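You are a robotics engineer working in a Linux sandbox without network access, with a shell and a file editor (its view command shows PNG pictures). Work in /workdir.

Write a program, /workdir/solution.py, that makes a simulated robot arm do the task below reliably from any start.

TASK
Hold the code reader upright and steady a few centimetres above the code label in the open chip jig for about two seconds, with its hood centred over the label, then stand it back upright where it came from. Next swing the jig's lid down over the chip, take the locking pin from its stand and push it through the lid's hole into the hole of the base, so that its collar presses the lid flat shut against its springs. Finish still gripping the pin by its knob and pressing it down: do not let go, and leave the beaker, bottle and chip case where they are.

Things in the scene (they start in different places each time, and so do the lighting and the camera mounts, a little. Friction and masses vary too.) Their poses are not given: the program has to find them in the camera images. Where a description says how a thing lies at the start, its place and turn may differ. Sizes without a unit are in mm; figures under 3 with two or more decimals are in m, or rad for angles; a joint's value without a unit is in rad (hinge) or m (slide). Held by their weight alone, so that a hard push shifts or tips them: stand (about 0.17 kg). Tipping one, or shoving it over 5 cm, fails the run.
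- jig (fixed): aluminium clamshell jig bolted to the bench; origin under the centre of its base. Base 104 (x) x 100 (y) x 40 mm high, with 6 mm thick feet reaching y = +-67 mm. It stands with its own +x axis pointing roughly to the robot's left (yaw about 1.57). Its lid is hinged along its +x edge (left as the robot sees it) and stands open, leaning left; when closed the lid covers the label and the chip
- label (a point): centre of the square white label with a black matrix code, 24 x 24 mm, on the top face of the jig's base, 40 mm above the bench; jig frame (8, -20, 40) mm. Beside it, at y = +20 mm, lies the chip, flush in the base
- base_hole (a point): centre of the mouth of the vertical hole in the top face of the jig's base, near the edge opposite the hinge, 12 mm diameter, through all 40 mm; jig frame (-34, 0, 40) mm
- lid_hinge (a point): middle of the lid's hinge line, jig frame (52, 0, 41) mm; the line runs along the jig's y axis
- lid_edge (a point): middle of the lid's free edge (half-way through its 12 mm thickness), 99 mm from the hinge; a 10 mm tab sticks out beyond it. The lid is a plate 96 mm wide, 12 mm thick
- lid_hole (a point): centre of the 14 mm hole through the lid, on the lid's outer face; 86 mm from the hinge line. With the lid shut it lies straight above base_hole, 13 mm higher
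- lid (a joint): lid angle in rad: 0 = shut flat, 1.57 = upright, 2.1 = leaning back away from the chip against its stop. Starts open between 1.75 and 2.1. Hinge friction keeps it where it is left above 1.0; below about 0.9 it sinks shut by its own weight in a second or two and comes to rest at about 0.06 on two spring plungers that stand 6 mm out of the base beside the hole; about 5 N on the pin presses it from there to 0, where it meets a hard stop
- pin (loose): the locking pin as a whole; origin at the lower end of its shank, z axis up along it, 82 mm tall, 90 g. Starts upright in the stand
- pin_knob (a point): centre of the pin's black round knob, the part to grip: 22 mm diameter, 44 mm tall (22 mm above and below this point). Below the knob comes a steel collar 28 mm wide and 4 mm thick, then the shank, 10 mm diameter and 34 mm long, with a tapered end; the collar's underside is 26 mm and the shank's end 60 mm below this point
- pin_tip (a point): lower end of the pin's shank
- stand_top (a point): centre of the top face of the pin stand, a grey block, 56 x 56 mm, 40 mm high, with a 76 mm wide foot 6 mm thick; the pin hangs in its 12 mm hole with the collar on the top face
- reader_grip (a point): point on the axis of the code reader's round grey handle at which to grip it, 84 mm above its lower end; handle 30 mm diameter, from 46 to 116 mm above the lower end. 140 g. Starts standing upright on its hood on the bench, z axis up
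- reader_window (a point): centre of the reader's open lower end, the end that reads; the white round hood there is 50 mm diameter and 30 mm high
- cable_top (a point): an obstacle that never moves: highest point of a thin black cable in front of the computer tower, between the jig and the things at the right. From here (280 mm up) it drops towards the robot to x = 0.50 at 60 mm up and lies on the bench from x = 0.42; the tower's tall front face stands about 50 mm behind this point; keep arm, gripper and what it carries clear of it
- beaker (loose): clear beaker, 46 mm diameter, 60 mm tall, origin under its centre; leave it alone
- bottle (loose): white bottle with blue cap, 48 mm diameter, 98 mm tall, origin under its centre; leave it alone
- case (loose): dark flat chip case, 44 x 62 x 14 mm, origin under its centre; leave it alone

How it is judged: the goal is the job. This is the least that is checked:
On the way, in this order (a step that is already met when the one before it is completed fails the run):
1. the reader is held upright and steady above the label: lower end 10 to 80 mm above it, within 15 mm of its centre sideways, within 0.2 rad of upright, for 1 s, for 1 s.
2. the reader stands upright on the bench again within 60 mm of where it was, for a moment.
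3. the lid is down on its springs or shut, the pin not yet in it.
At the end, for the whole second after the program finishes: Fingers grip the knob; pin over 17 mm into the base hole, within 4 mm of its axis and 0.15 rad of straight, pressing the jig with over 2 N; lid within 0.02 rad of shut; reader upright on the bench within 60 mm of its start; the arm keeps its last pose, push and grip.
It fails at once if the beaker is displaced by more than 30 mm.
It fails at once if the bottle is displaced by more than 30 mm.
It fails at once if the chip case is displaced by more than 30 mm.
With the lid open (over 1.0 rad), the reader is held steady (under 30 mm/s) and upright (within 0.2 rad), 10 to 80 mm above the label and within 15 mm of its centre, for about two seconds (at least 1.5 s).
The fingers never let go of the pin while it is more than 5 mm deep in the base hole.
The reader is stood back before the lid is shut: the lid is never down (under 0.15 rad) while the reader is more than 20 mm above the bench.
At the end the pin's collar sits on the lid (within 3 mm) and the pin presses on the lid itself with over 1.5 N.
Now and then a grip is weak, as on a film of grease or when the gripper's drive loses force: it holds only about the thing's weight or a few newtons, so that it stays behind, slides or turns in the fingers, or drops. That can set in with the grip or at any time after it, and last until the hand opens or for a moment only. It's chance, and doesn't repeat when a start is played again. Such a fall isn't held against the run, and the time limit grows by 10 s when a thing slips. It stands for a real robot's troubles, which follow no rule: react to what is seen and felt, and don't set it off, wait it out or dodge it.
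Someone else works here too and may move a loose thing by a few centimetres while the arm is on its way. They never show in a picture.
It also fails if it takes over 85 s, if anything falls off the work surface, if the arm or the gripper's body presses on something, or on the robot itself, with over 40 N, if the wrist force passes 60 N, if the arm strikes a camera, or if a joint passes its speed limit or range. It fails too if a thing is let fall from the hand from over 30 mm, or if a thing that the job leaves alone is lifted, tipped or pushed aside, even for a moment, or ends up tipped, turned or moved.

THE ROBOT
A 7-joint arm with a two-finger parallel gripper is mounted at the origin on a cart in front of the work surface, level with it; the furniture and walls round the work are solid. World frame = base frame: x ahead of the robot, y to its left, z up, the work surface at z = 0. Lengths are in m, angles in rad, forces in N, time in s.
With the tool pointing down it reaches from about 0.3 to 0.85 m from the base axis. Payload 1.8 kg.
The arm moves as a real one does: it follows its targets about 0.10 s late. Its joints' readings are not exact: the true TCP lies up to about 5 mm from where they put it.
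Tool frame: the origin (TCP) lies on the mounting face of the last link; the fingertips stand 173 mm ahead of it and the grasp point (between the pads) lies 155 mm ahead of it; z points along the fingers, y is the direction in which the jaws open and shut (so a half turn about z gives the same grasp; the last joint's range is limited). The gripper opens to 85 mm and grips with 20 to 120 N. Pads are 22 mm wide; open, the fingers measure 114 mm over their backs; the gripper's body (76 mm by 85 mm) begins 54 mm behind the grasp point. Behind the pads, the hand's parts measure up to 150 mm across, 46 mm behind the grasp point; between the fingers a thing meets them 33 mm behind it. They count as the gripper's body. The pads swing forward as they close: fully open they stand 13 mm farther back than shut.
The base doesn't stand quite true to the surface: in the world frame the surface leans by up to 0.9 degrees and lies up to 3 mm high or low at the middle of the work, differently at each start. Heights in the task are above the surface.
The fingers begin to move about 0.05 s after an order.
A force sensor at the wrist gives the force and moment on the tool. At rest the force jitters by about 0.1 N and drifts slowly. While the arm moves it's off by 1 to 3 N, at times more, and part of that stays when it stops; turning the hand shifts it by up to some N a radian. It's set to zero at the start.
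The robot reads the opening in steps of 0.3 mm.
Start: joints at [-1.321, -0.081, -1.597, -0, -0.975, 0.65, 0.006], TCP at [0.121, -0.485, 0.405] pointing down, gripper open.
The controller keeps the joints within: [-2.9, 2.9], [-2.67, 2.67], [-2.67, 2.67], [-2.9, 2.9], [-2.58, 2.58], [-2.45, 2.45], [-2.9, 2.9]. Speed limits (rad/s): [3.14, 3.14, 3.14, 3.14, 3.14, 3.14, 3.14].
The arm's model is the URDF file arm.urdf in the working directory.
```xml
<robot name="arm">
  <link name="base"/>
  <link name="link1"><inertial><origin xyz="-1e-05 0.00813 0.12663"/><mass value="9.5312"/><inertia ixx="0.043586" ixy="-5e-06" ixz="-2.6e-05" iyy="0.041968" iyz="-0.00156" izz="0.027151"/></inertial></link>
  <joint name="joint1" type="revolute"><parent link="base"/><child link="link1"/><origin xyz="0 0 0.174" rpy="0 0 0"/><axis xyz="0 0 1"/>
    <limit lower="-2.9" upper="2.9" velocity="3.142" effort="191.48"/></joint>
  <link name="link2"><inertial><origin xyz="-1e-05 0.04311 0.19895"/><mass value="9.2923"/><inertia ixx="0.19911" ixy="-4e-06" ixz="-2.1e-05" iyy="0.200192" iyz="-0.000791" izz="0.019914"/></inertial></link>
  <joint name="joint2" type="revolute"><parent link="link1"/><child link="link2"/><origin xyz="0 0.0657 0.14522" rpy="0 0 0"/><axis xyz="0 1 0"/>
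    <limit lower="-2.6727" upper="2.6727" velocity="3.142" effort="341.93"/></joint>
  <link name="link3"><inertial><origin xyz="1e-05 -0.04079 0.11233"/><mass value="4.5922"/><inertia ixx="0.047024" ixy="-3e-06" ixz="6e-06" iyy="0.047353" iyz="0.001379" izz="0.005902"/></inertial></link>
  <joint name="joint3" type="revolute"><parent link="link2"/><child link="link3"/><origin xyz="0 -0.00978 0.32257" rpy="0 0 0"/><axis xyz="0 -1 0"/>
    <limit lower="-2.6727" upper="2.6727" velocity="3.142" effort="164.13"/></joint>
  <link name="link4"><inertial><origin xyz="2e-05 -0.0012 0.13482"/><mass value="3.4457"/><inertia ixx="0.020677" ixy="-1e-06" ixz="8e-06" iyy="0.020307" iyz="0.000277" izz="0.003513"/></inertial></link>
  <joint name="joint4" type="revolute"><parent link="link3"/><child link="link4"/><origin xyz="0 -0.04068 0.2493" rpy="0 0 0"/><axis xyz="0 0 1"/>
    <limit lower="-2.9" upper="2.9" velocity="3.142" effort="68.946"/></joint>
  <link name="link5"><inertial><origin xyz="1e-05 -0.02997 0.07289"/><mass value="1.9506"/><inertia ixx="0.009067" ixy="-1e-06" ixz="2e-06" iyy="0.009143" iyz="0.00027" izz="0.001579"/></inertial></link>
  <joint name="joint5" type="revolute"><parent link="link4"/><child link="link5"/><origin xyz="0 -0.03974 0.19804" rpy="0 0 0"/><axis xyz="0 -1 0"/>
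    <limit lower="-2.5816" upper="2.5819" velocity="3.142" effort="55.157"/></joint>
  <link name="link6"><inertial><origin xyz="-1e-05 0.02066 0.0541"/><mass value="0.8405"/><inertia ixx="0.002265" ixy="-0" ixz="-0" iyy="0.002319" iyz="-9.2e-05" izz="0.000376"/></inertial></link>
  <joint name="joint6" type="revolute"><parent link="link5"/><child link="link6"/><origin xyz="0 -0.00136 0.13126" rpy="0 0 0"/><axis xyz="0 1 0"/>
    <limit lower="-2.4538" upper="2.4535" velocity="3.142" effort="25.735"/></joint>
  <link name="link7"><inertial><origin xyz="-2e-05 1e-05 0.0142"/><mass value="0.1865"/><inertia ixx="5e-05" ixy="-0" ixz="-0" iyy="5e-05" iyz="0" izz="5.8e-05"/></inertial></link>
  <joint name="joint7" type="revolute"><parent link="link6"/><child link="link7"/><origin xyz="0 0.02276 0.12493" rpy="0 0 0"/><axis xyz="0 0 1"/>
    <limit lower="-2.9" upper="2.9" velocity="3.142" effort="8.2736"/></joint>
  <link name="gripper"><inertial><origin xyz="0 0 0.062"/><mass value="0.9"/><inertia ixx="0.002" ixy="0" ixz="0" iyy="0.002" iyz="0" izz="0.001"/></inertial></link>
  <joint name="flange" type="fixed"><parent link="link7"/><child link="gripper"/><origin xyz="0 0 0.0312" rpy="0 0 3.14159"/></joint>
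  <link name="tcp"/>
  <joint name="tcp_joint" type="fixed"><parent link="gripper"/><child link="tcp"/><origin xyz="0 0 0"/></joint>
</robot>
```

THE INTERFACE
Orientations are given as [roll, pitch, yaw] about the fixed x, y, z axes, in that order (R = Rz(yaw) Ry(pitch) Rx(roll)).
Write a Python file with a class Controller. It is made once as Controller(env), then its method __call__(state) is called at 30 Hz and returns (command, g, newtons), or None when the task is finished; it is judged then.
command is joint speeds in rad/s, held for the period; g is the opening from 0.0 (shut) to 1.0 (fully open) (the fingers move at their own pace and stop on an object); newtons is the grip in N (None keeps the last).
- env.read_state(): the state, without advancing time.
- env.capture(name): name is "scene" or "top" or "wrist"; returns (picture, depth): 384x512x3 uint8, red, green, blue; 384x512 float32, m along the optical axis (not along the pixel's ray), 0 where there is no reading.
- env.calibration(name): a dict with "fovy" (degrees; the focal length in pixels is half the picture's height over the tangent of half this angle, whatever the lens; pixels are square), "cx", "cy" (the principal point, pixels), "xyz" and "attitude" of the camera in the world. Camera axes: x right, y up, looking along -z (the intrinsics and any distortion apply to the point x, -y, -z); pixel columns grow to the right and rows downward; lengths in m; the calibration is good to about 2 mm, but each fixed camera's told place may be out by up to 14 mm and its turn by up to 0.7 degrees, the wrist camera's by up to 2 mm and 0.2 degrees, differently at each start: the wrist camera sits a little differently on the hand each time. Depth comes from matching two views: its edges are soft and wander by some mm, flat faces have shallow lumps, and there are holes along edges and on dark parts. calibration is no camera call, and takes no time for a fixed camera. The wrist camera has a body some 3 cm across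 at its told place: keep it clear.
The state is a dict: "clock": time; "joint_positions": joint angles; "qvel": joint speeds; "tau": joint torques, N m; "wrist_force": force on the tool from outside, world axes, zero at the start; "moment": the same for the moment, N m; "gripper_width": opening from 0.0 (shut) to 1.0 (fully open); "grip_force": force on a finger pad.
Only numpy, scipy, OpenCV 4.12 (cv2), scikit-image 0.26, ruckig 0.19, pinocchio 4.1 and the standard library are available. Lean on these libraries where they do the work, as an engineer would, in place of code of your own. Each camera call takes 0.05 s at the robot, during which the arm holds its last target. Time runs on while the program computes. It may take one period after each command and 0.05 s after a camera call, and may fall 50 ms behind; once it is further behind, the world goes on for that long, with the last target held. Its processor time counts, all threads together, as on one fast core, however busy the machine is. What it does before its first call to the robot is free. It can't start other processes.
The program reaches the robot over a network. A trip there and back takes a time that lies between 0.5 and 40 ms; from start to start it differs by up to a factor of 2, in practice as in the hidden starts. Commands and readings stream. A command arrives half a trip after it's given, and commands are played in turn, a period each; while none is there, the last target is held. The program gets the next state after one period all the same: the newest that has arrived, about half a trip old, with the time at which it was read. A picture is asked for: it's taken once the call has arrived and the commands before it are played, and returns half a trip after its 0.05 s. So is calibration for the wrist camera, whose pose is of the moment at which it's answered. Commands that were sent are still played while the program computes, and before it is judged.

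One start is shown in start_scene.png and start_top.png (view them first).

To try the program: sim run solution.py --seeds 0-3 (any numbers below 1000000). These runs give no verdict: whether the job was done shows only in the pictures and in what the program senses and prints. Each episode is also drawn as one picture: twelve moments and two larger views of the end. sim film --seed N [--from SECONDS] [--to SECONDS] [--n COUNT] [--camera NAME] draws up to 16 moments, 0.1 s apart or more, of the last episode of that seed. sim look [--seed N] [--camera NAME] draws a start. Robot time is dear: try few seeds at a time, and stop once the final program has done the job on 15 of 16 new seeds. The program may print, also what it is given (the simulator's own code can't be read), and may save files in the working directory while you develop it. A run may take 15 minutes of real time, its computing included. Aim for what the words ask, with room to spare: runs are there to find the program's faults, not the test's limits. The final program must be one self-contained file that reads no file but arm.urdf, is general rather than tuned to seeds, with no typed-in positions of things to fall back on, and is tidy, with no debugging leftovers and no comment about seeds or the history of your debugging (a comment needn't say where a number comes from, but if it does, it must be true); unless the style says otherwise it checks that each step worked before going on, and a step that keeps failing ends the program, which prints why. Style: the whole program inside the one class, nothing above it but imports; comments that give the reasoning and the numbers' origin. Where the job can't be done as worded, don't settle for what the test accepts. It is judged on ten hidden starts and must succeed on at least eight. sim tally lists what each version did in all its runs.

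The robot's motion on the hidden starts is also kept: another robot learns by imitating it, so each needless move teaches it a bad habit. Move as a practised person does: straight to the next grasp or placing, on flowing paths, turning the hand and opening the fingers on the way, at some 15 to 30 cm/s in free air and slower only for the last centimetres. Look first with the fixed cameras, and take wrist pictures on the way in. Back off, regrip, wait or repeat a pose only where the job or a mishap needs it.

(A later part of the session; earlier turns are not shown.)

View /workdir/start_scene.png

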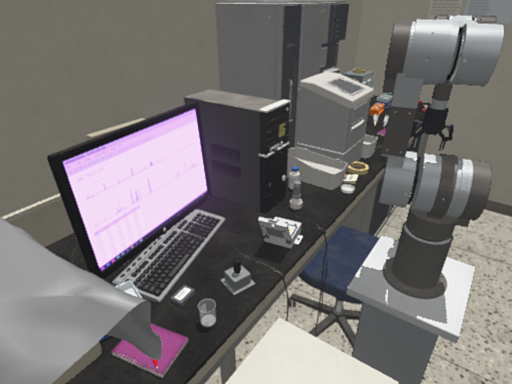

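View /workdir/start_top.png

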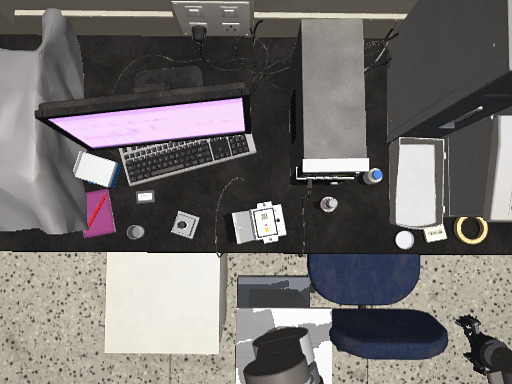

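```bash
cd /workdir; cat > solution.py <<'E'
import itertools
from collections import deque
from types import SimpleNamespace

import cv2
import numpy as np
import pinocchio as pino
from scipy.optimize import least_squares
from scipy.spatial.transform import Rotation


class Controller:
    """Scans the jig's label with the reader, shuts the lid and presses the locking pin home.

    The job is a generator that yields once a period. It steers a hand pose (x, y, z, yaw, lean):
    the grasp point, the heading of the hand's camera side, and the hand's lean towards that side.
    The jaws stay level, so a leaning hand still grips an upright cylinder squarely.
    The overhead camera gives the layout (to some 2 cm); the wrist camera gives every fine position,
    of the target and of the thing in the hand alike, so that its own error and the arm's cancel.
    Sizes are the task's unless a comment says otherwise.
    """

    DT = 1 / 30
    GRASP = 0.155                            # flange to grasp point
    TIPS = 0.018                             # grasp point to fingertips
    STROKE = 0.085
    START = (-1.321, -0.081, -1.597, 0.0, -0.975, 0.65, 0.006)
    FAST, NEAR, SLOW = 0.28, 0.14, 0.055     # m/s: free air, next to things, last centimetres
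    TURN = 1.3                               # rad/s of the hand
    PRESS = 14.0                             # N: well over the springs' 5 N, far below the 60 N limit
    BUMP = 11.0                              # N: three times the force sensor's error in motion
    MARGIN = 0.035                           # clearance sought; covers the overhead camera's error
    PICTURE_AGE = 0.0
    CELL = 0.008                             # obstacle grid over the part of the bench in reach
    GRID_LOW = np.array([0.24, -0.72, 0.0])
    GRID_SIZE = (76, 180, 80)
    UP = np.array([0.0, 0.0, 1.0])
    LABEL = np.array([0.008, -0.020, 0.040])     # these three in the jig's frame
    HOLE = np.array([-0.034, 0.0, 0.040])
    HINGE = np.array([0.052, 0.0, 0.041])
    LID_REST = 0.06                          # lid angle on its springs
    SEATED = 0.021                           # 34 mm of shank less the 13 mm up to the shut lid's face

    class Failure(Exception):
        """The job cannot go on."""

    class Mishap(Exception):
        """The present step went wrong and can be tried again."""

    def __init__(self, env):
        cv2.setNumThreads(1)
        self.env = env
        self.model = pino.buildModelFromUrdf("arm.urdf")
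        self.data = self.model.createData()
        self.tcp = self.model.getFrameId("tcp")
        # Both things are solids of revolution. outline: (radius, height) in mm as the wrist depth
        # shows them (round faces read about 0.5 mm thin). signature: the heights that the overhead
        # depth shows on the axis and 22 mm off it. levels: where the lower end can stand (bench or
        # jig; stand or hole). balls: (height, radius) for clearance. The reader is gripped 8 mm
        # above its named grip point, where its top would be only 1 mm short of the palm.
        self.reader = SimpleNamespace(
            name="reader", grip=0.092, width=0.030, top=0.116, newtons=35, lift=0.035,
            outline=np.array([[24.5, 0], [24.5, 30], [21.5, 30], [14.5, 46], [14.5, 116], [0, 116]]) / 1000,
            signature=(0.115, 0.021), levels=(0.0, 0.040), balls=((0.015, 0.029), (0.055, 0.020)))
        self.pin = SimpleNamespace(
            name="pin", grip=0.060, width=0.022, top=0.082, newtons=70, lift=0.052,
            outline=np.array([[4.5, 0], [4.5, 34], [13.5, 34], [13.5, 38], [10.5, 38], [10.5, 82], [0, 82]]) / 1000,
            signature=(0.084, 0.040), levels=(0.006, 0.023), balls=((0.004, 0.008), (0.036, 0.014)))
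        self.held = self.home = self.mount = None
        self.normal = self.UP                # of the bench, which leans a little in the arm's frame
        self.shift = np.zeros(3)             # overhead camera's error, known once the wrist sees the jig
        self.jig_refined = False
        self.guarded = True
        self.opening, self.newtons = 1.0, self.reader.newtons
        self.forces = deque(maxlen=20)
        # Speeds are summed onto the arm's own target, which starts at START; the readings sag below it.
        self.q = np.array(self.START)
        self.behind = False
        self.pose = self.pose_of(*self.fk(self.q))
        # The hand follows a 0.47 s weighted mean of a lead point's trail. That rounds every corner,
        # start and stop, and lets a picture change the goal without stopping the arm.
        self.window = np.hanning(16)[1:-1] / np.hanning(16).sum()
        self.trail = np.tile(self.pose, (len(self.window), 1))
        self.script = self.job()

    def __call__(self, state):
        self.state = state
        self.forces.append(np.array(state["wrist_force"]))
        try:
            if not self.behind:
                next(self.script)
        except StopIteration:
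            return None
        except self.Failure as why:
            self.say(f"stopped: {why}")
            return None
        speeds = (self.ik(self.pose, self.q)[0] - self.q) / self.DT
        excess = np.abs(speeds).max() / 2.4  # three quarters of the joints' limit; beyond it the job waits
        self.behind = excess > 1
        speeds /= max(1.0, excess)
        self.q = self.q + speeds * self.DT
        return speeds, self.opening, self.newtons

    def say(self, text):
        print(f"{self.state['clock']:5.1f} s  {text}")

    # ------------------------------------------------------------------ the job

    def job(self):
        self.survey()
        for step in (self.scan_label, self.return_reader, self.close_lid, self.insert_pin):
            name = step.__name__.replace("_", " ")
            for _ in range(5):
                try:
                    yield from step()
                    break
                except self.Mishap as why:
                    self.say(f"{name}: {why}")
                    self.guarded = True
            else:
                raise self.Failure(f"'{name}' failed five times")
            self.say(f"{name}: done")

    def scan_label(self):
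        reader = self.reader
        over = self.LABEL + 0.035 * self.UP  # near the middle of the allowed 10 to 80 mm
        yield from self.fetch(reader, self.jig_point(over))
        if self.jig_refined:
            yield from self.carry(self.jig_point(over))
        else:
            # Until the wrist has seen the jig, come in higher and 15 mm further from the lid.
            yield from self.carry(self.jig_point(over + [-0.015, 0, 0.012]))
        view = self.look()
        self.refine_jig(view)
        self.see_in_hand(view)
        if self.lid < 1.0:
            raise self.Failure("the lid has come down over the label")
        target = self.jig_point(over)
        for _ in range(3):
            yield from self.go(self.hand_for(target), self.SLOW)
            yield from self.rest(0.5)
            for _ in range(5):
                self.see_in_hand(self.look())
                if self.grip_failing():
                    yield from self.set_down(self.jig_point(self.LABEL))
                    raise self.Mishap("the reader was slipping; stood it on the jig to grip it afresh")
                foot, axis = self.held_pose()
                self.say(f"DEBUG label {(1000 * (foot - target)).round(1)} {axis.round(3)}")
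                if np.linalg.norm(foot - target) > 0.006 or axis @ self.normal < np.cos(0.1):
                    break
                yield from self.rest(0.33)   # with the pictures, a little over two seconds in all
            else:
                return
        raise self.Mishap("the reader would not keep still over the label")

    def return_reader(self):
        reader = self.reader
        if reader.lost:
            yield from self.search(reader)
        if self.held or not self.reader_is_home():
            yield from self.fetch(reader, self.home)
            yield from self.carry(self.home + 0.025 * self.UP)
            self.see_in_hand(self.look())
            yield from self.set_down(self.home)
            if not self.reader_is_home():
                raise self.Mishap("the reader does not stand where it came from")
        if self.pose[2] < reader.at[2] + reader.top + 0.03:
            yield from self.withdraw(reader)

    def reader_is_home(self):
        off = self.reader.at - self.home
        return self.reader.axis[2] > np.cos(0.08) and np.hypot(*off[:2]) < 0.02 and abs(off[2]) < 0.006

    def close_lid(self):
        """Sweep the shut fingers across the hinge until the lid is at about 0.65 rad and sinks by itself."""
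        self.map_obstacles()
        # Fingertips in the jig's frame: 40 mm behind the tab (lid 12, half a hand 16, air 12), then
        # over the hinge 26 mm below the upright lid's edge, then down with the lid. The sweep runs
        # 26 mm to the robot's side of the middle, clear of the tab and the hole.
        behind = self.HINGE[0] - 0.109 * np.cos(self.lid) + 0.040
        sweep = [self.jig_point([x, 0.026, z + self.TIPS]) for x, z in ((behind, 0.116), (0.034, 0.114), (0.010, 0.098))]
        turn = self.choose_turn(self.any_turn((0.0,)), lambda turn: sweep)
        yield from self.fly(np.r_[sweep[0] + 0.045 * self.UP, turn], opening=0.0)
        for point in sweep:
            yield from self.go(np.r_[point, turn], self.NEAR)
        yield from self.go(np.r_[sweep[-1] + 0.020 * self.UP, turn], self.SLOW)
        view = self.look()
        yield from self.go(np.r_[sweep[-1] + 0.045 * self.UP, turn], self.NEAR)
        self.lid = self.lid_angle(view.cloud[view.free])
        self.say(f"DEBUG lid {self.lid:.2f}")
        if self.lid > 0.85:
            raise self.Mishap(f"the lid still stands at {self.lid:.2f} rad")
        self.lid = self.LID_REST

    def insert_pin(self):
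        pin = self.pin
        seat = self.jig_point(self.HOLE - self.SEATED * self.UP)
        if not self.held:
            yield from self.pick(pin, seat)
            if np.linalg.norm(pin.at - seat) > 0.012:
                yield from self.lift()
        if np.linalg.norm(self.held_pose()[0] - seat) > 0.012:
            # With the tip 25 mm above the lid, the camera still sees the hole past the collar.
            yield from self.carry(seat + 0.050 * self.UP)
            view = self.look()
            self.see_in_hand(view)
            seat = self.find_hole(view) - self.SEATED * self.normal
            yield from self.go(self.hand_for(seat + 0.046 * self.normal), self.SLOW)
            yield from self.rest(0.2)
        yield from self.press(seat)

    def press(self, seat):
        """Feed the pin down the hole, giving way to side forces, until it bears on the shut lid."""
        self.guarded = False
        zero = np.mean(list(self.forces)[-6:], axis=0)
        steady = 0
        for _ in range(round(8 / self.DT)):
            force = self.force() - zero
            left = (self.held_pose()[0] - seat)[2]
            # The arm gives about 5 N/mm and answers 0.13 s late, which bounds both gains.
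            down = 0.0009 * (self.PRESS - force[2])
            if left > 0.012 and force[2] < 3:
                down = 0.032
            aside = 0.0012 * (force - np.clip(force, -1.5, 1.5)) * [1, 1, 0]
            yield from self.nudge((aside.clip(-0.006, 0.006) - down * self.normal) * self.DT)
            steady = steady + 1 if force[2] > self.PRESS - 2.5 else 0
            # A pin that slides in the grip lets the hand on by the 5 mm that part fingertips and collar.
            if steady < 10 and left > -0.010 - self.slid:
                continue
            yield from self.rest(0.3)
            view = self.look()
            self.see_in_hand(view)
            foot, lid, push = self.held_pose()[0], self.lid_gap(view), (self.force() - zero)[2]
            self.say(f"DEBUG seat {(1000 * (foot - seat)).round(1)} lid {lid:.3f} force {(self.force() - zero).round(1)} slid {self.slid:.4f}")
            if (foot - seat)[2] > 0.003 or lid > 0.015:
                break
            if push > 7:
                return
            steady = 0
        yield from self.go(self.hand_for(seat + 0.050 * self.normal), self.SLOW)
        raise self.Mishap("the pin did not go home")

    # ---------------------------------------------------------- handling things

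    def fetch(self, thing, bound_for):
        if not self.held:
            yield from self.pick(thing, bound_for)
            yield from self.lift()

    def pick(self, thing, bound_for):
        """Grip the thing, with a turn of the hand that also suits the place it is bound for."""
        if thing.lost:
            yield from self.search(thing)
        self.map_obstacles(without=thing)
        opening = (thing.width + 0.034) / self.STROKE
        turn = self.trail[-1, 3:]
        off = self.pose[:3] - self.grip_point(thing, turn)
        if thing.axis[2] < 0.95 or np.hypot(*off[:2]) > 0.012 or off[2] > 0.06:
            turn = self.grasp_turn(thing, bound_for)
            for _ in range(2):
                yield from self.arrive(self.hover(thing, turn, 0.028), opening)
                before = thing.at
                self.locate(thing, self.look())
                self.say(f"DEBUG {thing.name} at {thing.at.round(4)} {thing.axis.round(2)}, off {(1000 * (thing.at - before)).round(1)} turn {turn.round(2)}")
                if np.linalg.norm(thing.at - before) < 0.03:
                    break
                turn = self.grasp_turn(thing, bound_for)     # it was moved, maybe towards an obstacle
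            yield from self.go(self.hover(thing, turn, 0.014), self.NEAR)
        self.opening = opening
        for _ in range(3):
            grip = self.grip_point(thing, turn)
            back = -self.rotation(turn)[:, 2]
            if (self.trail[-1, :3] - grip) @ back > 0.008:
                yield from self.go(np.r_[grip + 0.008 * back, turn], self.NEAR)
            yield from self.go(np.r_[grip, turn], self.SLOW)
            yield from self.rest(0.33)
            self.locate(thing, self.look())
            self.say(f"DEBUG regrip off {(1000 * (self.grip_point(thing, turn) - grip)).round(1)}")
            if np.linalg.norm(self.grip_point(thing, turn) - grip) < 0.004:
                break
        else:
            raise self.Mishap(f"the {thing.name} keeps moving")
        if self.home is None:
            self.home = thing.at.copy()
        self.opening, self.newtons = 0.0, thing.newtons
        for _ in range(15):
            yield from self.rest(self.DT)
            if self.state["grip_force"] > 0.8 * thing.newtons and self.width() < thing.width + 0.002:
                break
        yield from self.rest(2 * self.DT)
        if abs(self.width() - thing.width) > 0.005 or self.state["grip_force"] < 0.5 * thing.newtons:
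            why = f"poor grip: {1000 * self.width():.0f} mm, {self.state['grip_force']:.0f} N"
            yield from self.release(thing)
            raise self.Mishap(why)
        R, p = self.hand()
        axis = R.T @ thing.axis
        self.held, self.slid = thing, 0.0
        self.offset = R.T @ (thing.at - p) * [1, 0, 1]       # the jaws centre it
        self.tilt = np.arctan2(-axis[0], -axis[2])
        self.gripped_at = -self.offset @ self.held_axis()

    def grasp_turn(self, thing, bound_for):
        if thing.axis[2] > 0.95:
            return self.choose_turn(self.any_turn((0.0, 0.15, 0.3)),
                                    lambda turn: [self.grip_point(thing, turn), bound_for + thing.grip * self.UP])
        # A fallen thing is taken with the hand leaning towards its top end: the further it leans
        # now, the less it has to lean the other way to hold the thing upright.
        heading, fallen = np.arctan2(thing.axis[1], thing.axis[0]), np.arccos(thing.axis[2])
        turns = np.array([[heading + half * np.pi, (-1) ** half * lean]
                          for half in range(-2, 3) for lean in np.arange(0.2, min(1.0, fallen + 0.2), 0.15)])
        return self.choose_turn(turns, lambda turn: [self.grip_point(thing, turn)],
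                                3 * np.abs(fallen - np.abs(turns[:, 1])))

    def grip_point(self, thing, turn):
        point = thing.at + thing.grip * thing.axis
        if thing.axis[2] < 0.7:              # lying: keep the pads' lowest corner above its underside
            corner = self.TIPS * np.cos(turn[1]) + 0.011 * abs(np.sin(turn[1]))
            point = point + max(0.0, corner + 0.002 - thing.width / 2) * self.UP
        return point

    def hover(self, thing, turn, gap):
        """Hand pose, back along the fingers, with the fingertips so far above the thing's top."""
        rise = (thing.top - thing.grip) * max(thing.axis[2], 0.3) + self.TIPS + gap
        return np.r_[self.grip_point(thing, turn) - self.rotation(turn)[:, 2] * rise / max(0.8, np.cos(turn[1])), turn]

    def lift(self):
        """Straight up, gently at first while the joints' friction reverses; then see that it came along."""
        thing, start = self.held, self.trail[-1].copy()
        for rise, speed in ((0.006, 0.04), (thing.lift - 0.010, self.NEAR), (thing.lift, 0.04)):
            yield from self.go(np.r_[start[:3] + rise * self.UP, start[3:]], speed)
        self.see_in_hand(self.look())
        if self.grip_failing():
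            yield from self.go(np.r_[start[:3] + min(self.slid, thing.lift) * self.UP, start[3:]], self.SLOW)
            yield from self.rest(0.35)
            yield from self.release(thing)
            raise self.Mishap(f"the {thing.name} slipped on lifting; put it back to grip it afresh")

    def grip_failing(self):
        return self.slid > 0.008 or self.state["grip_force"] < 0.3 * self.held.newtons

    def carry(self, foot):
        """Bring the held thing upright to where its lower end is at foot."""
        self.map_obstacles()
        yaw, lean = self.trail[-1, 3:]
        if abs(self.tilt) > 0.4 or abs(self.tilt - lean) > 0.1:
            yaw = self.choose_turn(self.any_turn((self.tilt,)), lambda turn: [self.hand_for(foot, turn[0])[:3]])[0]
        yield from self.arrive(self.hand_for(foot, yaw))

    def set_down(self, foot):
        thing = self.held
        yield from self.go(self.hand_for(foot + 0.012 * self.UP), self.NEAR)
        yield from self.go(self.hand_for(foot + 0.003 * self.UP), self.SLOW)
        yield from self.rest(0.25)
        zero = np.mean(list(self.forces)[-6:], axis=0)
        while (self.force() - zero)[2] < 3 and (self.held_pose()[0] - foot)[2] > -0.005:
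            yield from self.nudge(-0.010 * self.DT * self.UP)
        thing.at, thing.axis = self.held_pose()
        yield from self.release(thing)

    def release(self, thing):
        self.held = None
        self.opening = (thing.width + 0.034) / self.STROKE
        yield from self.rest(0.23)
        self.locate(thing, self.look())

    def withdraw(self, thing):
        rise = thing.at[2] + thing.top + self.TIPS + 0.02 - self.trail[-1, 2]
        yield from self.go(self.trail[-1] + np.r_[max(rise, 0.0) * self.UP, 0, 0], self.NEAR)

    def search(self, thing):
        """Look for a thing that left the hand: first right there, then from higher up along the bench."""
        self.opening = 1.0
        self.map_obstacles(without=thing)
        x, y = thing.at[:2]
        yield from self.go(np.r_[self.trail[-1, :2], max(self.trail[-1, 2], thing.top + 0.06), self.trail[-1, 3:]], self.NEAR)
        for station in (None, (x, y), (x, y + 0.15), (x, y - 0.15), (x + 0.08, y)):
            if station:
                place = np.array([np.clip(station[0], 0.42, 0.46 + station[0] - x), station[1], 0.27])
                yield from self.fly(np.r_[place, self.choose_turn(self.any_turn((0.0, 0.2)), lambda turn: [place])])
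            yield from self.rest(0.55)
            view = self.look()
            found = self.find_standing(thing, view, 0.4) or (station and self.find_fallen(thing, view))
            if found:
                (thing.at, thing.axis), thing.lost = found, False
                self.say(f"found the {thing.name} {'standing' if thing.axis[2] > 0.95 else 'fallen'} at {thing.at.round(3)}")
                return
        raise self.Failure(f"cannot find the {thing.name} again")

    def held_axis(self, tilt=None):
        tilt = self.tilt if tilt is None else tilt
        return np.array([-np.sin(tilt), 0.0, -np.cos(tilt)])

    def held_pose(self):
        R, p = self.hand()
        return p + R @ self.offset, R @ self.held_axis()

    def hand_for(self, foot, yaw=None):
        """Hand pose that has the held thing square to the bench with its lower end at foot."""
        yaw = self.trail[-1, 3] if yaw is None else yaw
        turn = np.array([yaw, self.tilt + self.normal @ [np.cos(yaw), np.sin(yaw), 0]])
        return np.r_[foot - self.rotation(turn) @ self.offset, turn]

    # ------------------------------------------------------------------- motion

    def fk(self, q):
        """Hand rotation and grasp point."""
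        pino.framesForwardKinematics(self.model, self.data, np.asarray(q))
        frame = self.data.oMf[self.tcp]
        return frame.rotation.copy(), frame.translation + self.GRASP * frame.rotation[:, 2]

    def ik(self, pose, q):
        """Newton steps from a nearby q. Joint 6 is parallel to joint 5 and stays put, which makes the answer unique."""
        R, q, free = self.rotation(pose[3:]), q.copy(), [0, 1, 2, 3, 4, 6]
        for _ in range(4):
            J = pino.computeFrameJacobian(self.model, self.data, q, self.tcp, pino.LOCAL_WORLD_ALIGNED)[:, free]
            R_now, p_now = self.fk(q)
            error = np.r_[pose[:3] - p_now - self.GRASP * (R - R_now)[:, 2], pino.log3(R @ R_now.T)]
            q[free] += J.T @ np.linalg.solve(J @ J.T + 1e-5 * np.eye(6), error)
        return q, np.abs(error).max()

    @staticmethod
    def rotation(turn):
        yaw, lean = np.moveaxis(np.asarray(turn), -1, 0)
        cy, sy, cl, sl = np.cos(yaw), np.sin(yaw), np.cos(lean), np.sin(lean)
        rows = [[cy * cl, sy, -cy * sl], [sy * cl, -cy, -sy * sl], [-sl, 0 * cl, -cl]]
        return np.moveaxis(np.array(rows), (0, 1), (-2, -1))

    @staticmethod
    def pose_of(R, p):
        return np.r_[p, np.arctan2(R[0, 1], -R[1, 1]), np.arctan2(-R[2, 0], -R[2, 2])]

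    def hand(self):
        return self.fk(self.state["joint_positions"])

    def width(self):
        return self.state["gripper_width"] * self.STROKE

    def force(self):
        return np.mean(list(self.forces)[-2:], axis=0)

    def tick(self, lead):
        """Advance one period, watching for a collision and for the fingers closing on nothing."""
        self.trail = np.vstack([self.trail[1:], lead])
        self.pose = self.window @ self.trail
        yield
        if self.held and self.width() < self.held.width - 0.008:
            thing, self.held = self.held, None
            thing.at, thing.lost = self.held_pose()[0], True
            self.opening = 1.0
            raise self.Mishap(f"the {thing.name} slipped out of the fingers")
        if self.guarded and np.linalg.norm(self.force() - np.median(self.forces, axis=0)) > self.BUMP:
            self.guarded = False
            retreat = self.trail[0] - self.trail[-1]
            retreat = 0.025 * retreat[:3] / max(np.linalg.norm(retreat[:3]), 1e-3) + 0.01 * self.UP
            self.trail[:] = self.pose
            yield from self.nudge(self.hand()[1] - self.pose[:3])
            yield from self.go(self.trail[-1] + np.r_[retreat, 0, 0], self.NEAR)
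            yield from self.rest(0.7)
            raise self.Mishap("bumped into something")

    def rest(self, seconds):
        for _ in range(round(seconds / self.DT)):
            yield from self.tick(self.trail[-1])

    def nudge(self, shift):
        """Move without the smoothing's delay, for steering by force."""
        self.trail[:, :3] += shift
        yield from self.tick(self.trail[-1])

    def follow(self, path, speed):
        steps = np.diff(path, axis=0)
        times = np.maximum(np.linalg.norm(steps[:, :3], axis=1) / speed, np.linalg.norm(steps[:, 3:], axis=1) / self.TURN)
        times = np.r_[0, np.cumsum(times)]
        for t in np.linspace(0, times[-1], max(1, round(times[-1] / self.DT)) + 1)[1:]:
            yield from self.tick([np.interp(t, times, column) for column in path.T])

    def go(self, goal, speed):
        yield from self.follow(np.array([self.trail[-1], goal]), speed)

    def fly(self, goal, opening=None):
        """Take the shortest roomy one of 144 cubic arcs that bow upwards and towards the robot."""
        u = np.linspace(0, 1, 19)[:, None]
        line = self.trail[-1] + u * (goal - self.trail[-1])
        bows = np.array([[-back, 0, up, 0, 0] for back in (0, 0.06, 0.13) for up in (0, 0.05, 0.11, 0.19)])
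        paths = line + 3 * u * (1 - u) * ((1 - u) * bows[:, None, None] + u * bows[None, :, None])
        paths = paths.reshape(-1, *line.shape)
        gaps = self.gaps(paths)
        length = np.linalg.norm(np.diff(paths[..., :3], axis=1), axis=2).sum(1)
        best = np.argmin(length + 6 * (0.05 + length) * self.crowding(gaps).mean(1))
        self.say(f"DEBUG fly {length[best]:.2f} bows {bows[best // 12, [0, 2]]} {bows[best % 12, [0, 2]]} gap {gaps[best].min():.3f} ends {gaps[best, 0].min():.3f} {gaps[best, -1].min():.3f}")
        yield from self.follow(paths[best, :9], self.FAST)
        if opening is not None:              # by now the fingers are clear of what they left
            self.opening = opening
        yield from self.follow(paths[best, 8:], self.FAST)

    def arrive(self, goal, opening=None):
        """Fly in and sink the last 20 mm slowly: a picture briefly holds the arm, so it is taken at low speed."""
        if np.linalg.norm(goal - self.trail[-1]) > 0.03:
            yield from self.fly(goal + [0, 0, 0.02, 0, 0], opening)
        yield from self.go(goal, self.SLOW)

    # ---------------------------------------------------------------- clearance

    def map_obstacles(self, without=None):
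        """Distance field of the overhead height map, with the lid, reader and pin as they are now."""
        points = [self.fixed + self.shift]
        along, across = np.mgrid[0:0.111:0.004, -0.048:0.049:0.004].reshape(2, -1)
        for thick in (0.0, 0.006, 0.012):
            points.append(self.jig_point(self.lid_point(along, across, thick, self.lid)))
        for thing in (self.reader, self.pin):
            if thing is not without and thing is not self.held:
                ring = np.exp(1j * np.linspace(0, 2 * np.pi, 24))
                for radius, height in (*thing.outline, (thing.width / 4, thing.top)):
                    points.append(thing.at + np.c_[radius * ring.real, radius * ring.imag, np.full(24, height)])
        points = np.vstack(points)
        self.tops = np.zeros(self.GRID_SIZE[:2], np.float32)
        np.maximum.at(self.tops, self.cells(points)[:2], (points[:, 2] - self.shift[2]).astype(np.float32))
        self.tops[[0, -1]] = self.tops[:, [0, -1]] = 0       # what lies off the grid has piled up on its rim
        # Everything is solid below its top, so the nearest obstacle is on a level at or under a cell's own.
        flat = np.array([cv2.distanceTransform(np.uint8(self.tops < (level - 0.5) * self.CELL), cv2.DIST_L2, 5)
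                         for level in range(self.GRID_SIZE[2])]).clip(0, 13) ** 2
        field = flat.copy()
        for drop in range(1, 13):
            np.minimum(field[drop:], flat[:-drop] + drop ** 2, out=field[drop:])
        self.field = np.moveaxis(np.sqrt(field) * self.CELL, 0, 2)

    def cells(self, points):
        index = np.round((points - self.GRID_LOW - self.shift) / self.CELL).astype(int)
        return tuple(np.moveaxis(index.clip(0, np.array(self.GRID_SIZE) - 1), -1, 0))

    def gaps(self, poses):
        """Clearance of balls that cover the hand, its load and the wrist (sized from depth pictures of the arm)."""
        balls = [(0, side * y, z, r) for y, z, r in ((0.032, 0.005, 0.014), (0.046, -0.028, 0.018), (0.054, -0.055, 0.021))
                 for side in (-1, 1)]                                            # fingers
        balls += [(0, 0, -0.085, 0.043), (0, 0, -0.135, 0.043), (0.069, 0.020, -0.123, 0.024),
                  (0, 0, -0.195, 0.034), (0, 0, -0.245, 0.034)]                  # body, camera, last links
        if self.held:
            balls += [(*(self.offset + height * self.held_axis()), radius) for height, radius in self.held.balls]
        balls = np.array(balls)
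        R = self.rotation(poses[..., 3:])
        centres = poses[..., None, :3] + np.swapaxes(R @ balls[:, :3].T, -1, -2)
        back = -R[..., 2]                    # joints 6 and 5 follow from the URDF with joint 6 at its start angle
        sixth = poses[..., :3] + 0.311 * back
        left = np.cross(back, sixth * [1, 1, 0])
        left /= np.linalg.norm(left, axis=-1, keepdims=True)
        fifth = sixth + 0.104 * back + 0.080 * np.cross(back, left)
        housings = np.stack([sixth, sixth - 0.055 * left, fifth - 0.03 * left, fifth + 0.04 * left], axis=-2)
        centres = np.concatenate([centres, housings], axis=-2)
        radii = np.r_[balls[:, 3], 0.05, 0.052, 0.062, 0.062]
        own_column = np.hypot(centres[..., 0], centres[..., 1]) - 0.13
        return np.minimum(self.field[self.cells(centres)], own_column) - radii

    def crowding(self, gaps):
        return (np.maximum(0, 1 - gaps / self.MARGIN) ** 2).sum(-1)

    @staticmethod
    def any_turn(leans):
        return np.array(list(itertools.product(np.arange(-3.4, 3.41, 0.1), leans)))

    def choose_turn(self, turns, places, extra=None):
        """The reachable turn that leaves most room at places(turn) for the least turning and leaning."""
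        poses = np.array([[np.r_[place, turn] for place in places(turn)] for turn in turns])
        gaps = self.gaps(poses)
        gaps[..., :2] += 0.03                # the fingertips have to come close to things
        cost = self.crowding(gaps).sum(1) + 0.2 * np.abs(turns[:, 0] - self.trail[-1, 3])
        cost += 0.6 * np.abs(turns[:, 1]) if extra is None else extra
        last_joint = np.arctan2(poses[..., 1], poses[..., 0]) - poses[..., 3]
        for k in np.argsort(cost):
            if np.abs(last_joint[k]).max() < 2.8 and gaps[k].min() > -0.008 and self.reachable(poses[k]):
                self.say(f"DEBUG turn {turns[k].round(2)} gaps {np.sort(gaps[k])[:, :3].round(3).tolist()}")
                return turns[k]
        raise self.Failure("no turn of the hand fits here")

    def reachable(self, poses):
        q, stops = self.q, [self.pose, *poses]
        for start, end in zip(stops, stops[1:]):
            for pose in np.linspace(start, end, 13)[1:]:
                before, (q, error) = q, self.ik(pose, q)
                if error > 1e-3 or np.abs(q - before).max() > 0.7 or (np.abs(q) > self.model.upperPositionLimit - 0.15).any():
                    return False
        return True

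    # ------------------------------------------------------------------- seeing

    def look(self):
        picture, depth = self.env.capture("wrist")
        self.state = self.env.read_state()
        R, p = self.fk(self.state["joint_positions"] - self.PICTURE_AGE * np.asarray(self.state["qvel"]))
        view = self.make_view(picture, depth, self.wrist_lens, R @ self.mount[0], p + R @ self.mount[1])
        view.in_hand = (view.cloud - p) @ R
        view.free = view.sound & ((view.in_hand[..., 2] > self.TIPS + 0.004) | (np.abs(view.in_hand[..., 0]) > 0.035))
        return view

    @staticmethod
    def camera_pose(told):
        """Axes (right, down, ahead) and place."""
        return Rotation.from_euler("xyz", told["attitude"]).as_matrix() * [1, -1, -1], np.array(told["xyz"])

    def make_view(self, picture, depth, lens, R, eye):
        view = SimpleNamespace(grey=picture.max(2), depth=depth, R=R, eye=eye, centre=np.array([lens["cx"], lens["cy"]]),
                               focal=len(depth) / 2 / np.tan(np.radians(lens["fovy"]) / 2))
        rows, columns = np.indices(depth.shape, dtype=np.float32)
        rays = np.dstack([(columns - lens["cx"]) / view.focal, (rows - lens["cy"]) / view.focal, np.ones_like(rows)])
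        view.cloud = (rays * depth[..., None]) @ R.T + eye
        # Soft edges hang in the air between a thing and its background: distrust very steep depth.
        spread = cv2.morphologyEx(depth, cv2.MORPH_GRADIENT, np.ones((3, 3)))
        view.sound = (depth > 0) & (spread < 9 * depth / view.focal)
        # The bench is the lowest large plane near z = 0.
        points = view.cloud[::4, ::4][view.sound[::4, ::4]]
        points = points[(np.abs(points[:, 2]) < 0.035) & (points[:, 0] > 0.3) & (np.hypot(*points[:, :2].T) < 0.85)]
        if len(points) < 100:
            raise self.Failure("cannot see the bench")
        rows = np.c_[points[:, :2], np.ones(len(points))]
        view.bench = np.array([0, 0, np.percentile(points[:, 2], 25)])
        for band in (0.012, 0.007, 0.004, 0.003):
            near = np.abs(rows @ view.bench - points[:, 2]) < band
            view.bench = np.linalg.lstsq(rows[near], points[near, 2], rcond=None)[0]
        view.height = view.cloud @ np.r_[-view.bench[:2], 1] - view.bench[2]
        return view

    def survey(self):
        """Find the jig, reader, pin and obstacles in one overhead picture."""
        self.wrist_lens = self.env.calibration("wrist")
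        R, p = self.fk(self.env.read_state()["joint_positions"])
        axes, eye = self.camera_pose(self.wrist_lens)
        self.mount = R.T @ axes, R.T @ (eye - p)
        picture, depth = self.env.capture("top")
        lens = self.env.calibration("top")
        view = self.make_view(picture, depth, lens, *self.camera_pose(lens))
        cloud = np.dstack([view.cloud[..., :2], view.height])
        reach = (depth > 0) & (cloud[..., 0] > 0.3) & (np.hypot(cloud[..., 0], cloud[..., 1]) < 1.0)
        points = cloud[reach & (view.height > -0.02)]
        # The jig is sought all over the arm's reach, within 0.8 rad of its stated turn, then finely.
        self.jig, self.jig_yaw = np.array([0.575, 0.0, 0.0]), np.pi / 2
        self.match_jig(view, (0.55, 0.275), np.linspace(-0.8, 0.8, 21), 0.003)
        if self.match_jig(view, (0.012, 0.012), np.linspace(-0.08, 0.08, 9), 0.001) < 0.2:
            raise self.Failure("cannot find the jig from above")
        self.jig[2] = 0.0
        self.lid = self.lid_angle(points)
        self.spot_things(points, cloud, reach)
        # The lasting obstacles: all but the lid, the reader and the pin, which move.
        fixed = cloud[reach & view.sound & (view.height > 0.01)]
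        local = self.in_jig(fixed)
        on_jig = (np.abs(local[:, 1]) < 0.065) & (np.abs(local[:, 0] - 0.035) < 0.1) & (fixed[:, 2] < 0.17)
        fixed = fixed[~on_jig & (np.hypot(*(fixed - self.reader.at)[:, :2].T) > 0.036)]
        by_pin = np.hypot(*(fixed - self.pin.at)[:, :2].T) < 0.025
        fixed[by_pin, 2] = np.minimum(fixed[by_pin, 2], 0.04)
        x, y = np.mgrid[-0.052:0.053:0.004, -0.05:0.051:0.004].reshape(2, -1)
        self.fixed = np.vstack([fixed, self.jig_point(np.c_[x, y, np.full_like(x, 0.04)]), self.find_cable(points)])
        self.say(f"DEBUG jig {self.jig.round(3)} {self.jig_yaw:.2f} lid {self.lid:.2f} reader {self.reader.at.round(3)} pin {self.pin.at.round(3)}")

    def spot_things(self, points, cloud, reach):
        """Tell the reader and the pin from other peaks by the heights on, beside and around their axes."""
        smooth = cv2.medianBlur(np.where(reach, cloud[..., 2], 0).astype(np.float32), 3)
        peaks = (smooth == cv2.dilate(smooth, np.ones((9, 9)))) & (smooth > 0.07) & (smooth < 0.13) & reach
        spots = []
        for peak, top in zip(cloud[peaks], smooth[peaks]):
            near = points[(np.abs(points[:, 0] - peak[0]) < 0.07) & (np.abs(points[:, 1] - peak[1]) < 0.07)]
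            cap = (near[:, 2] > top - 0.012) & (np.hypot(*(near - peak)[:, :2].T) < 0.025)
            if cap.sum() < 5:
                continue
            centre = near[cap, :2].mean(0)
            radius = np.hypot(*(near[:, :2] - centre).T)
            rings = [near[(radius >= a) & (radius < b), 2] for a, b in ((0, 0.008), (0.019, 0.025), (0.042, 0.055))]
            if all(len(ring) for ring in rings):
                spots.append([*centre, *map(np.median, rings)])
        spots = np.reshape(spots, (-1, 5))
        for thing in (self.reader, self.pin):
            misfit = np.abs(spots[:, 2:] - [*thing.signature, 0]) @ [1, 0.4, 0.5]
            if not (misfit < 0.012).any():
                raise self.Failure(f"cannot find the {thing.name} from above")
            thing.at, thing.axis, thing.lost = np.r_[spots[np.argmin(misfit), :2], thing.levels[0]], self.UP, False

    def find_cable(self, points):
        """The cable is too thin for the depth; only its top shows. The rest follows the task's description."""
        right = self.jig[1] - points[:, 1]
        high = points[(np.abs(points[:, 2] - 0.27) < 0.03) & (right > 0) & (right < 0.35)]
        if len(high) < 5:
            raise self.Failure("cannot find the cable")
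        top = np.median(high[np.argsort(high[:, 0])[:5]], axis=0)
        course = np.array([[top[0] + 0.03, 0.28], [top[0] - 0.02, 0.28], [0.50, 0.06], [0.42, 0.01]])
        x, z = np.vstack([np.linspace(a, b, 15) for a, b in zip(course, course[1:])]).T
        return np.c_[x, np.full_like(x, top[1]), z]

    def jig_point(self, local):
        return self.jig + np.asarray(local) @ self.jig_axes().T

    def in_jig(self, points):
        return (points - self.jig) @ self.jig_axes()

    def jig_axes(self):
        y = np.cross(self.normal, [np.cos(self.jig_yaw), np.sin(self.jig_yaw), 0])
        return np.column_stack([np.cross(y, self.normal), y, self.normal])

    def lid_point(self, along, across, thick, angle):
        c, s = np.cos(angle), np.sin(angle)
        return self.HINGE + np.stack(np.broadcast_arrays(thick * s - along * c, across, thick * c + along * s), -1)

    def lid_angle(self, points):
        """Coarse angle of an open or shut lid, from the points 55 to 95 mm from the hinge."""
        x, y, z = (self.in_jig(points) - self.HINGE).T
        angle = np.arctan2(z, -x)
        on = (np.abs(y) < 0.04) & (np.abs(np.hypot(x, z) - 0.075) < 0.02) & (z > 0.008) & (angle < 2.35)
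        if on.sum() < 10:
            raise self.Failure("cannot see the lid")
        angle = np.median(angle[on])
        return angle if angle > 1.6 else angle - 0.012 / 0.075   # once past upright, the outer face shows

    def lid_gap(self, view):
        """Fine angle of a lid that is down, from the height of its face on both sides of the hole."""
        x, y, _ = np.moveaxis(self.in_jig(view.cloud) - self.HINGE, -1, 0)
        on = view.free & (np.abs(x + 0.084) < 0.01) & (np.abs(np.abs(y) - 0.031) < 0.013) & (view.height > 0.045)
        if on.sum() < 50:
            raise self.Mishap("cannot see the lid's face")
        return (np.median(view.height[on]) - 0.053) / 0.084

    @staticmethod
    def pixels(view, points):
        seen = (points - view.eye) @ view.R
        return (seen[..., :2] / seen[..., 2:] * view.focal + view.centre).astype(np.float32)

    def match_jig(self, view, span, turns, pitch):
        """Slide and turn a drawing of the base's top over the view, squared up to that face; returns the score.

        The drawing has the base's rim and the black seal (4 mm wide, 64 x 86 mm about x = 8 mm, as the
        wrist pictures show it). The seal counts by its darkness against its surroundings, which shadows spare.
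        """
        half = round(0.075 / pitch)
        nx, ny = (half + round(s / pitch) for s in span)
        x, y = np.mgrid[-nx:nx + 1, -ny:ny + 1] * pitch
        bench = self.jig_point(np.dstack([x, y, 0 * x]))
        bench[..., 2] = bench[..., :2] @ view.bench[:2] + view.bench[2]
        pixels = self.pixels(view, bench + 0.04 * self.normal)
        grey = cv2.remap(view.grey.astype(np.float32), pixels, None, cv2.INTER_LINEAR)
        above = np.where(view.depth > 0, view.height - 0.04, np.nan).astype(np.float32)
        above = cv2.remap(above, pixels, None, cv2.INTER_NEAREST, borderValue=np.nan)
        flush = np.float32(np.abs(above) < 0.007)
        size = 2 * round(0.004 / pitch) + 1
        dark = (1 - grey / (1 + cv2.morphologyEx(grey, cv2.MORPH_CLOSE, np.ones((size, size))))) * flush
        level = flush - (above < -0.007)
        u, v = np.mgrid[-half:half + 1, -half:half + 1] * pitch
        scores = []
        for turn in turns:
            x, y = np.cos(turn) * u + np.sin(turn) * v, np.cos(turn) * v - np.sin(turn) * u
            off_seal = np.abs(np.maximum(np.abs(x - 0.008) - 0.032, np.abs(y) - 0.043))
            off_rim = np.maximum(-x - 0.052, np.abs(y) - 0.05)
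            seal = np.float32(np.select([off_seal < 0.002, off_seal < 0.0045], [1.0, -0.8]))
            face = np.float32(-0.1 * np.sign(off_rim) * ((x < 0.046) & (off_rim < 0.012)))
            scores.append((cv2.matchTemplate(dark, seal, cv2.TM_CCORR) + cv2.matchTemplate(level, face, cv2.TM_CCORR))
                          / (np.abs(seal).sum() + np.abs(face).sum()))
        k, i, j = np.unravel_index(np.argmax(scores), np.shape(scores))
        self.jig, self.jig_yaw = bench[i + half, j + half].copy(), self.jig_yaw + turns[k]
        return np.max(scores)

    def refine_jig(self, view):
        """Place the jig by the wrist camera; the change is the overhead camera's error, for the whole map."""
        if self.jig_refined:
            self.lid = self.lid if self.lid_gap_hidden(view) else 0.0
            return
        before, self.normal = self.jig, np.r_[-view.bench[:2], 1.0]
        score = self.match_jig(view, (0.04, 0.04), np.linspace(-0.045, 0.045, 7), 0.001)
        if score < 0.12:
            raise self.Failure("cannot see the jig's open face")
        self.shift, self.jig_refined = self.jig - before, True
        self.pin.at = self.pin.at + self.shift
        self.say(f"DEBUG jig {self.jig.round(4)} {self.jig_yaw:.3f} score {score:.2f} shift {self.shift.round(4)} normal {self.normal.round(4)}")

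    def lid_gap_hidden(self, view):
        return True

    def find_hole(self, view):
        """Mouth of the base's hole, from the hole in the lid that rests above it."""
        angle = self.lid_gap(view)
        if angle > 0.15:
            raise self.Mishap(f"the lid is not down ({angle:.2f} rad)")
        pitch = 0.00025
        along, across = np.mgrid[-80:81, -80:81] * pitch
        face = self.jig_point(self.lid_point(0.086 + along, across, 0.012, angle))
        face[..., 2] += (self.jig[:2] @ view.bench[:2] + view.bench[2]) - self.jig[2]
        pixels = self.pixels(view, face)
        depth = cv2.remap(view.depth, pixels, None, cv2.INTER_NEAREST)
        beyond = np.where(depth > 0, depth - (face - view.eye) @ view.R[:, 2], np.nan)
        seen = np.float32(beyond > 0.0025) - (np.abs(beyond) < 0.0025)     # hidden by the pin: no vote
        radius = np.hypot(*np.mgrid[-44:45, -44:45]) * pitch
        drawing = np.float32(np.select([radius < 0.007, radius < 0.011], [1, -1]))
        scores = cv2.matchTemplate(seen, drawing, cv2.TM_CCORR) / np.abs(drawing).sum()
        i, j = np.unravel_index(np.argmax(scores), scores.shape)
        if scores[i, j] < 0.4:
            raise self.Mishap("cannot see the lid's hole")
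        lid_hole = self.lid_point(0.086, 0.0, 0.012, angle)
        mouth = face[i + 44, j + 44] + self.jig_axes() @ (self.HOLE - lid_hole)
        self.say(f"DEBUG hole {(1000 * (self.in_jig(mouth) - self.HOLE)).round(1)} score {scores[i, j]:.2f} lid {angle:.3f}")
        return mouth

    @staticmethod
    def off_surface(thing, points, foot, axis):
        along = (points - foot) @ axis
        flat = np.c_[np.sqrt(np.maximum(((points - foot) ** 2).sum(1) - along ** 2, 0)), along]
        side = np.diff(thing.outline, axis=0)
        apart = flat[:, None] - thing.outline[:-1]
        share = ((apart * side).sum(2) / (side ** 2).sum(1)).clip(0, 1)
        return np.sqrt(((apart - share[..., None] * side) ** 2).sum(2).min(1))

    @staticmethod
    def thin(points, count):
        return points[np.linspace(0, len(points) - 1, min(count, len(points))).astype(int)]

    def fit(self, thing, points, foot, axis, swings=(), scale=0.001):
        """Fit the outline to points; the axis may swing, about the grip, only in the given directions."""
        def place(x):
            new = axis + 20 * x[3:] @ np.reshape(swings, (-1, 3))
            new /= np.linalg.norm(new)
            return foot + x[:3] + thing.grip * (axis - new), new

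        return place(least_squares(lambda x: self.off_surface(thing, points, *place(x)), np.zeros(3 + len(swings)),
                                   loss="cauchy", f_scale=scale, x_scale=0.003, ftol=1e-3, max_nfev=25).x)

    def locate(self, thing, view):
        found = self.find_standing(thing, view, 0.1) or self.find_fallen(thing, view)
        if not found:
            thing.lost = True
            raise self.Mishap(f"the {thing.name} is not where it was")
        thing.at, thing.axis = found

    def find_standing(self, thing, view, within):
        """Look for the thing's round top at the heights it can stand at, then fit the whole outline."""
        near = (view.depth > 0) & (np.hypot(*np.moveaxis(view.cloud[..., :2] - thing.at[:2], -1, 0)) < within)
        up = np.r_[-view.bench[:2], 1.0]
        for level in thing.levels:
            cap = near & (np.abs(view.height - level - thing.top) < 0.004)
            solid = cv2.morphologyEx(cv2.morphologyEx(np.uint8(cap), cv2.MORPH_CLOSE, np.ones((3, 3))),
                                     cv2.MORPH_OPEN, np.ones((5, 5)))
            count, labels, stats, _ = cv2.connectedComponentsWithStats(cv2.dilate(solid, np.ones((5, 5))))
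            for label in 1 + np.argsort(-stats[1:, cv2.CC_STAT_AREA])[:6]:
                disc = view.cloud[(labels == label) & cap & (solid > 0)]
                hull = cv2.convexHull(np.float32(1000 * disc[:, :2]))
                centre, radius = cv2.minEnclosingCircle(hull)
                if abs(radius - 500 * thing.width) > 3 or cv2.contourArea(hull) < 0.6 * np.pi * radius ** 2:
                    continue
                foot = np.r_[np.array(centre) / 1000, np.median(disc[:, 2])] - thing.top * up
                off = view.cloud - (foot + thing.top * up)
                body = view.sound & (np.hypot(off[..., 0], off[..., 1]) < thing.width / 2 + 0.003) & (np.abs(off[..., 2] + 0.018) < 0.022)
                points = self.thin(view.cloud[body], 400)
                foot, _ = self.fit(thing, points, foot, up)
                if np.mean(self.off_surface(thing, points, foot, up) < 0.0015) > 0.8:
                    return foot, up
        return None

    def find_fallen(self, thing, view):
        """Fit the outline, from several first guesses, to each lump that the obstacle map does not explain."""
        known = cv2.dilate(self.tops, np.ones((3, 3)))[self.cells(view.cloud)[:2]]
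        fresh = view.sound & (view.height > known + 0.008) & (view.height < 0.17)
        fingers = (np.abs(view.in_hand[..., 1]) > self.width() / 2 - 0.004) | (view.in_hand[..., 2] < -0.03)
        fresh &= view.free | ~fingers
        count, labels, stats, _ = cv2.connectedComponentsWithStats(cv2.dilate(np.uint8(fresh), np.ones((7, 7))))
        best, most = None, 0.6
        for label in 1 + np.argsort(-stats[1:, cv2.CC_STAT_AREA])[:5]:
            lump = view.cloud[(labels == label) & fresh]
            if len(lump) < 150:
                continue
            lump = self.thin(lump, 250)
            middle, ways = lump.mean(0), np.linalg.svd(lump - lump.mean(0), full_matrices=False)[2]
            guesses = [(middle - thing.width / 3 * self.UP - share * thing.top * axis, axis)
                       for axis in (ways[0], -ways[0]) for share in (0.4, 0.65)]
            for foot, axis in [(thing.at, thing.axis)] * (not thing.lost) + guesses:
                for scale in (0.004, 0.001):
                    foot, axis = self.fit(thing, lump, foot, axis, np.linalg.svd(axis[None])[2][1:], scale)
                on = self.off_surface(thing, lump, foot, axis) < 0.0015
                if on.mean() > most and np.ptp(lump[on] @ axis) > 0.4 * thing.top and axis[2] > -0.5:
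                    best, most = (foot, axis), on.mean()
                if most > 0.93:
                    return best
        return best

    def see_in_hand(self, view):
        """Measure where the held thing sits between the pads: it may have slid or swung about the jaws' axis."""
        thing, points = self.held, view.in_hand[view.sound]
        between = (np.abs(points[:, 1] - self.offset[1]) < thing.width / 2 - 0.0035) & (points[:, 2] > -0.031)
        points = points[between & (np.linalg.norm(points, axis=1) < 0.1)]
        core = self.thin(points[(points[:, 2] < self.TIPS) & (np.abs(points[:, 0]) < 0.05)], 150)

        def misfit(state):
            return np.minimum(self.off_surface(thing, core, state[0], self.held_axis(state[1])), 0.003).mean()

        if len(core) < 30:
            raise self.Mishap(f"cannot see the {thing.name} between the fingers")
        offset, tilt = self.offset, self.tilt
        if misfit((offset, tilt)) > 0.0012:
            aside = offset + self.gripped_at * self.held_axis(tilt)
            aside -= (aside @ self.held_axis(tilt)) * self.held_axis(tilt)
            offset, tilt = min(((aside - grip * self.held_axis(t), t) for t in tilt + np.linspace(-0.6, 0.6, 11)
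                                for grip in self.gripped_at + np.arange(-0.008, 0.041, 0.003)), key=misfit)
        points = self.thin(points, 1500)
        points = self.thin(points[self.off_surface(thing, points, offset, self.held_axis(tilt)) < 0.005], 500)
        offset, axis = self.fit(thing, points, offset, self.held_axis(tilt), [self.held_axis(tilt + np.pi / 2)])
        tilt = np.arctan2(-axis[0], -axis[2])
        self.say(f"DEBUG in hand {(1000 * offset).round(1)} dtilt {tilt - self.tilt:.3f} misfit {1000 * misfit((offset, tilt)):.2f}") if abs(tilt - self.tilt) > 0.03 else None
        if abs(tilt - self.tilt) < 0.04:     # within the fit's noise, the known tilt is the better one
            offset, tilt = self.fit(thing, points, offset + thing.grip * (axis - self.held_axis()), self.held_axis())[0], self.tilt
        self.offset, self.tilt = offset, tilt
        self.slid = max(0.0, -offset @ self.held_axis() - self.gripped_at)
        self.say(f"DEBUG in hand {(1000 * offset).round(1)} tilt {tilt:.3f} slid {1000 * self.slid:.1f}")
E
python3 dev/mk.py; sim run dev/run.py --seeds 3
```

```text
seed 3: ran (26.67 s, 0.28 s of it while the program computed)
  peaks (forces smoothed over 0.04 s; joint_speed as a share of its limit): {'wrist_N': 16.74, 'joint_speed': 0.24}
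  printed:
      0.0 s  DEBUG jig [0.472 0.092 0.   ] 1.61 lid 2.01 reader [ 0.406 -0.162  0.   ] pin [0.499 0.367 0.006]
      0.0 s  DEBUG turn [-1.3  0. ] gaps [[0.042, 0.042, 0.052], [0.042, 0.042, 0.052]]
      0.0 s  DEBUG fly 0.44 bows [0. 0.] [0. 0.] gap 0.042 ends 0.042 0.042
      2.2 s  DEBUG reader at [ 0.4149 -0.1519 -0.004 ] [-0.02 -0.    1.  ], off [ 9.3 10.3 -4. ] turn [-1.3  0. ]
      3.2 s  DEBUG regrip off [-3.3 -1.9  1.3]
      3.7 s  DEBUG regrip off [-0.3 -0.3  1.2]
      4.7 s  DEBUG in hand [ 0.3 -0.1 91.3] tilt 0.003 slid 0.4
      4.7 s  DEBUG fly 0.28 bows [-0.06  0.05] [0. 0.] gap 0.019 ends 0.019 0.042
      6.1 s  DEBUG jig [ 0.4734  0.1071 -0.0021] 1.596 score 0.24 shift [ 0.0014  0.0151 -0.0021] normal [-0.0169 -0.0051  1.    ]
      6.1 s  DEBUG in hand [ 0.3  0.1 91.4] tilt 0.003 slid 0.5
      7.3 s  DEBUG in hand [ 0.3 -0.  91.4] tilt 0.003 slid 0.5
      7.3 s  DEBUG label [-0.1  0.   0.1] [ 0.001 -0.     1.   ]
      7.7 s  DEBUG in hand [ 0.3 -0.2 91.4] tilt 0.003 slid 0.5
      7.7 s  DEBUG label [-0.   0.1  0.1] [ 0.001 -0.     1.   ]
      8.1 s  DEBUG in hand [ 0.4  0.1 91.3] tilt 0.003 slid 0.4
      8.1 s  DEBUG label [-0.2 -0.   0.2] [ 0.001 -0.     1.   ]
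      8.5 s  DEBUG in hand [ 0.3 -0.1 91.4] tilt 0.003 slid 0.5
      8.5 s  DEBUG label [-0.3  0.1  0.1] [ 0.001 -0.     1.   ]
      8.9 s  DEBUG in hand [ 0.3  0.2 91.3] tilt 0.003 slid 0.4
      8.9 s  DEBUG label [-0.6 -0.   0.2] [ 0.001 -0.     1.   ]
      9.2 s  scan label: done
      9.2 s  DEBUG fly 0.30 bows [-0.06  0.05] [-0.06  0.  ] gap 0.019 ends 0.019 0.035
     10.8 s  DEBUG in hand [ 0.3  0.1 91.4] tilt 0.003 slid 0.5
     12.5 s  return reader: done
     12.5 s  DEBUG turn [-1.4  0. ] gaps [[0.023, 0.029, 0.042], [0.036, 0.042, 0.042], [0.042, 0.042, 0.05]]
     12.5 s  DEBUG fly 0.41 bows [-0.06  0.05] [0.   0.05] gap 0.022 ends 0.022 0.033
     15.8 s  DEBUG lid 0.76
     15.8 s  close lid: done
     15.8 s  DEBUG turn [-1.4  0. ] gaps [[0.04, 0.04, 0.04], [0.029, 0.03, 0.032]]
     15.8 s  DEBUG fly 0.27 bows [0. 0.] [0. 0.] gap 0.042 ends 0.042 0.042
     17.2 s  DEBUG pin at [0.4997 0.3889 0.0046] [-0.02 -0.01  1.  ], off [-0.8  6.3  0.7] turn [-1.4  0. ]
     18.2 s  DEBUG regrip off [ 1.2 -1.4  2.4]
     19.3 s  DEBUG in hand [ 1.8  0.5 58. ] tilt -0.005 slid 0.0
     19.3 s  DEBUG fly 0.33 bows [0.   0.05] [0.   0.05] gap 0.016 ends 0.016 0.032
     20.9 s  DEBUG in hand [ 1.8  0.4 57.9] tilt -0.005 slid 0.0
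     20.9 s  DEBUG hole [-5.8 -1.7 -1.3] score 0.92 lid 0.053
     23.9 s  DEBUG in hand [ 1.8  0.4 58. ] tilt -0.005 slid 0.0
     23.9 s  DEBUG seat [0.4 3.4 3.2] lid -0.002 force [-3.1 -1.9 17.2] slid 0.0000
     24.9 s  insert pin: the pin did not go home
     25.0 s  DEBUG in hand [ 1.8  0.8 58. ] tilt -0.005 slid 0.0
     25.0 s  insert pin: cannot see the lid's hole
     25.1 s  DEBUG in hand [ 1.9  0.4 58. ] tilt -0.005 slid 0.0
     25.1 s  insert pin: cannot see the lid's hole
     25.2 s  DEBUG in hand [ 1.8  0.5 58.1] tilt -0.005 slid 0.0
     25.2 s  insert pin: cannot see the lid's hole
     25.3 s  DEBUG in hand [ 1.9  0.4 58. ] tilt -0.005 slid 0.0
     25.3 s  insert pin: cannot see the lid's hole
     25.3 s  stopped: 'insert pin' failed five times
    log 13673
seed 3 drawn, picture: /workdir/pics/film_25_3.png
1 run
```

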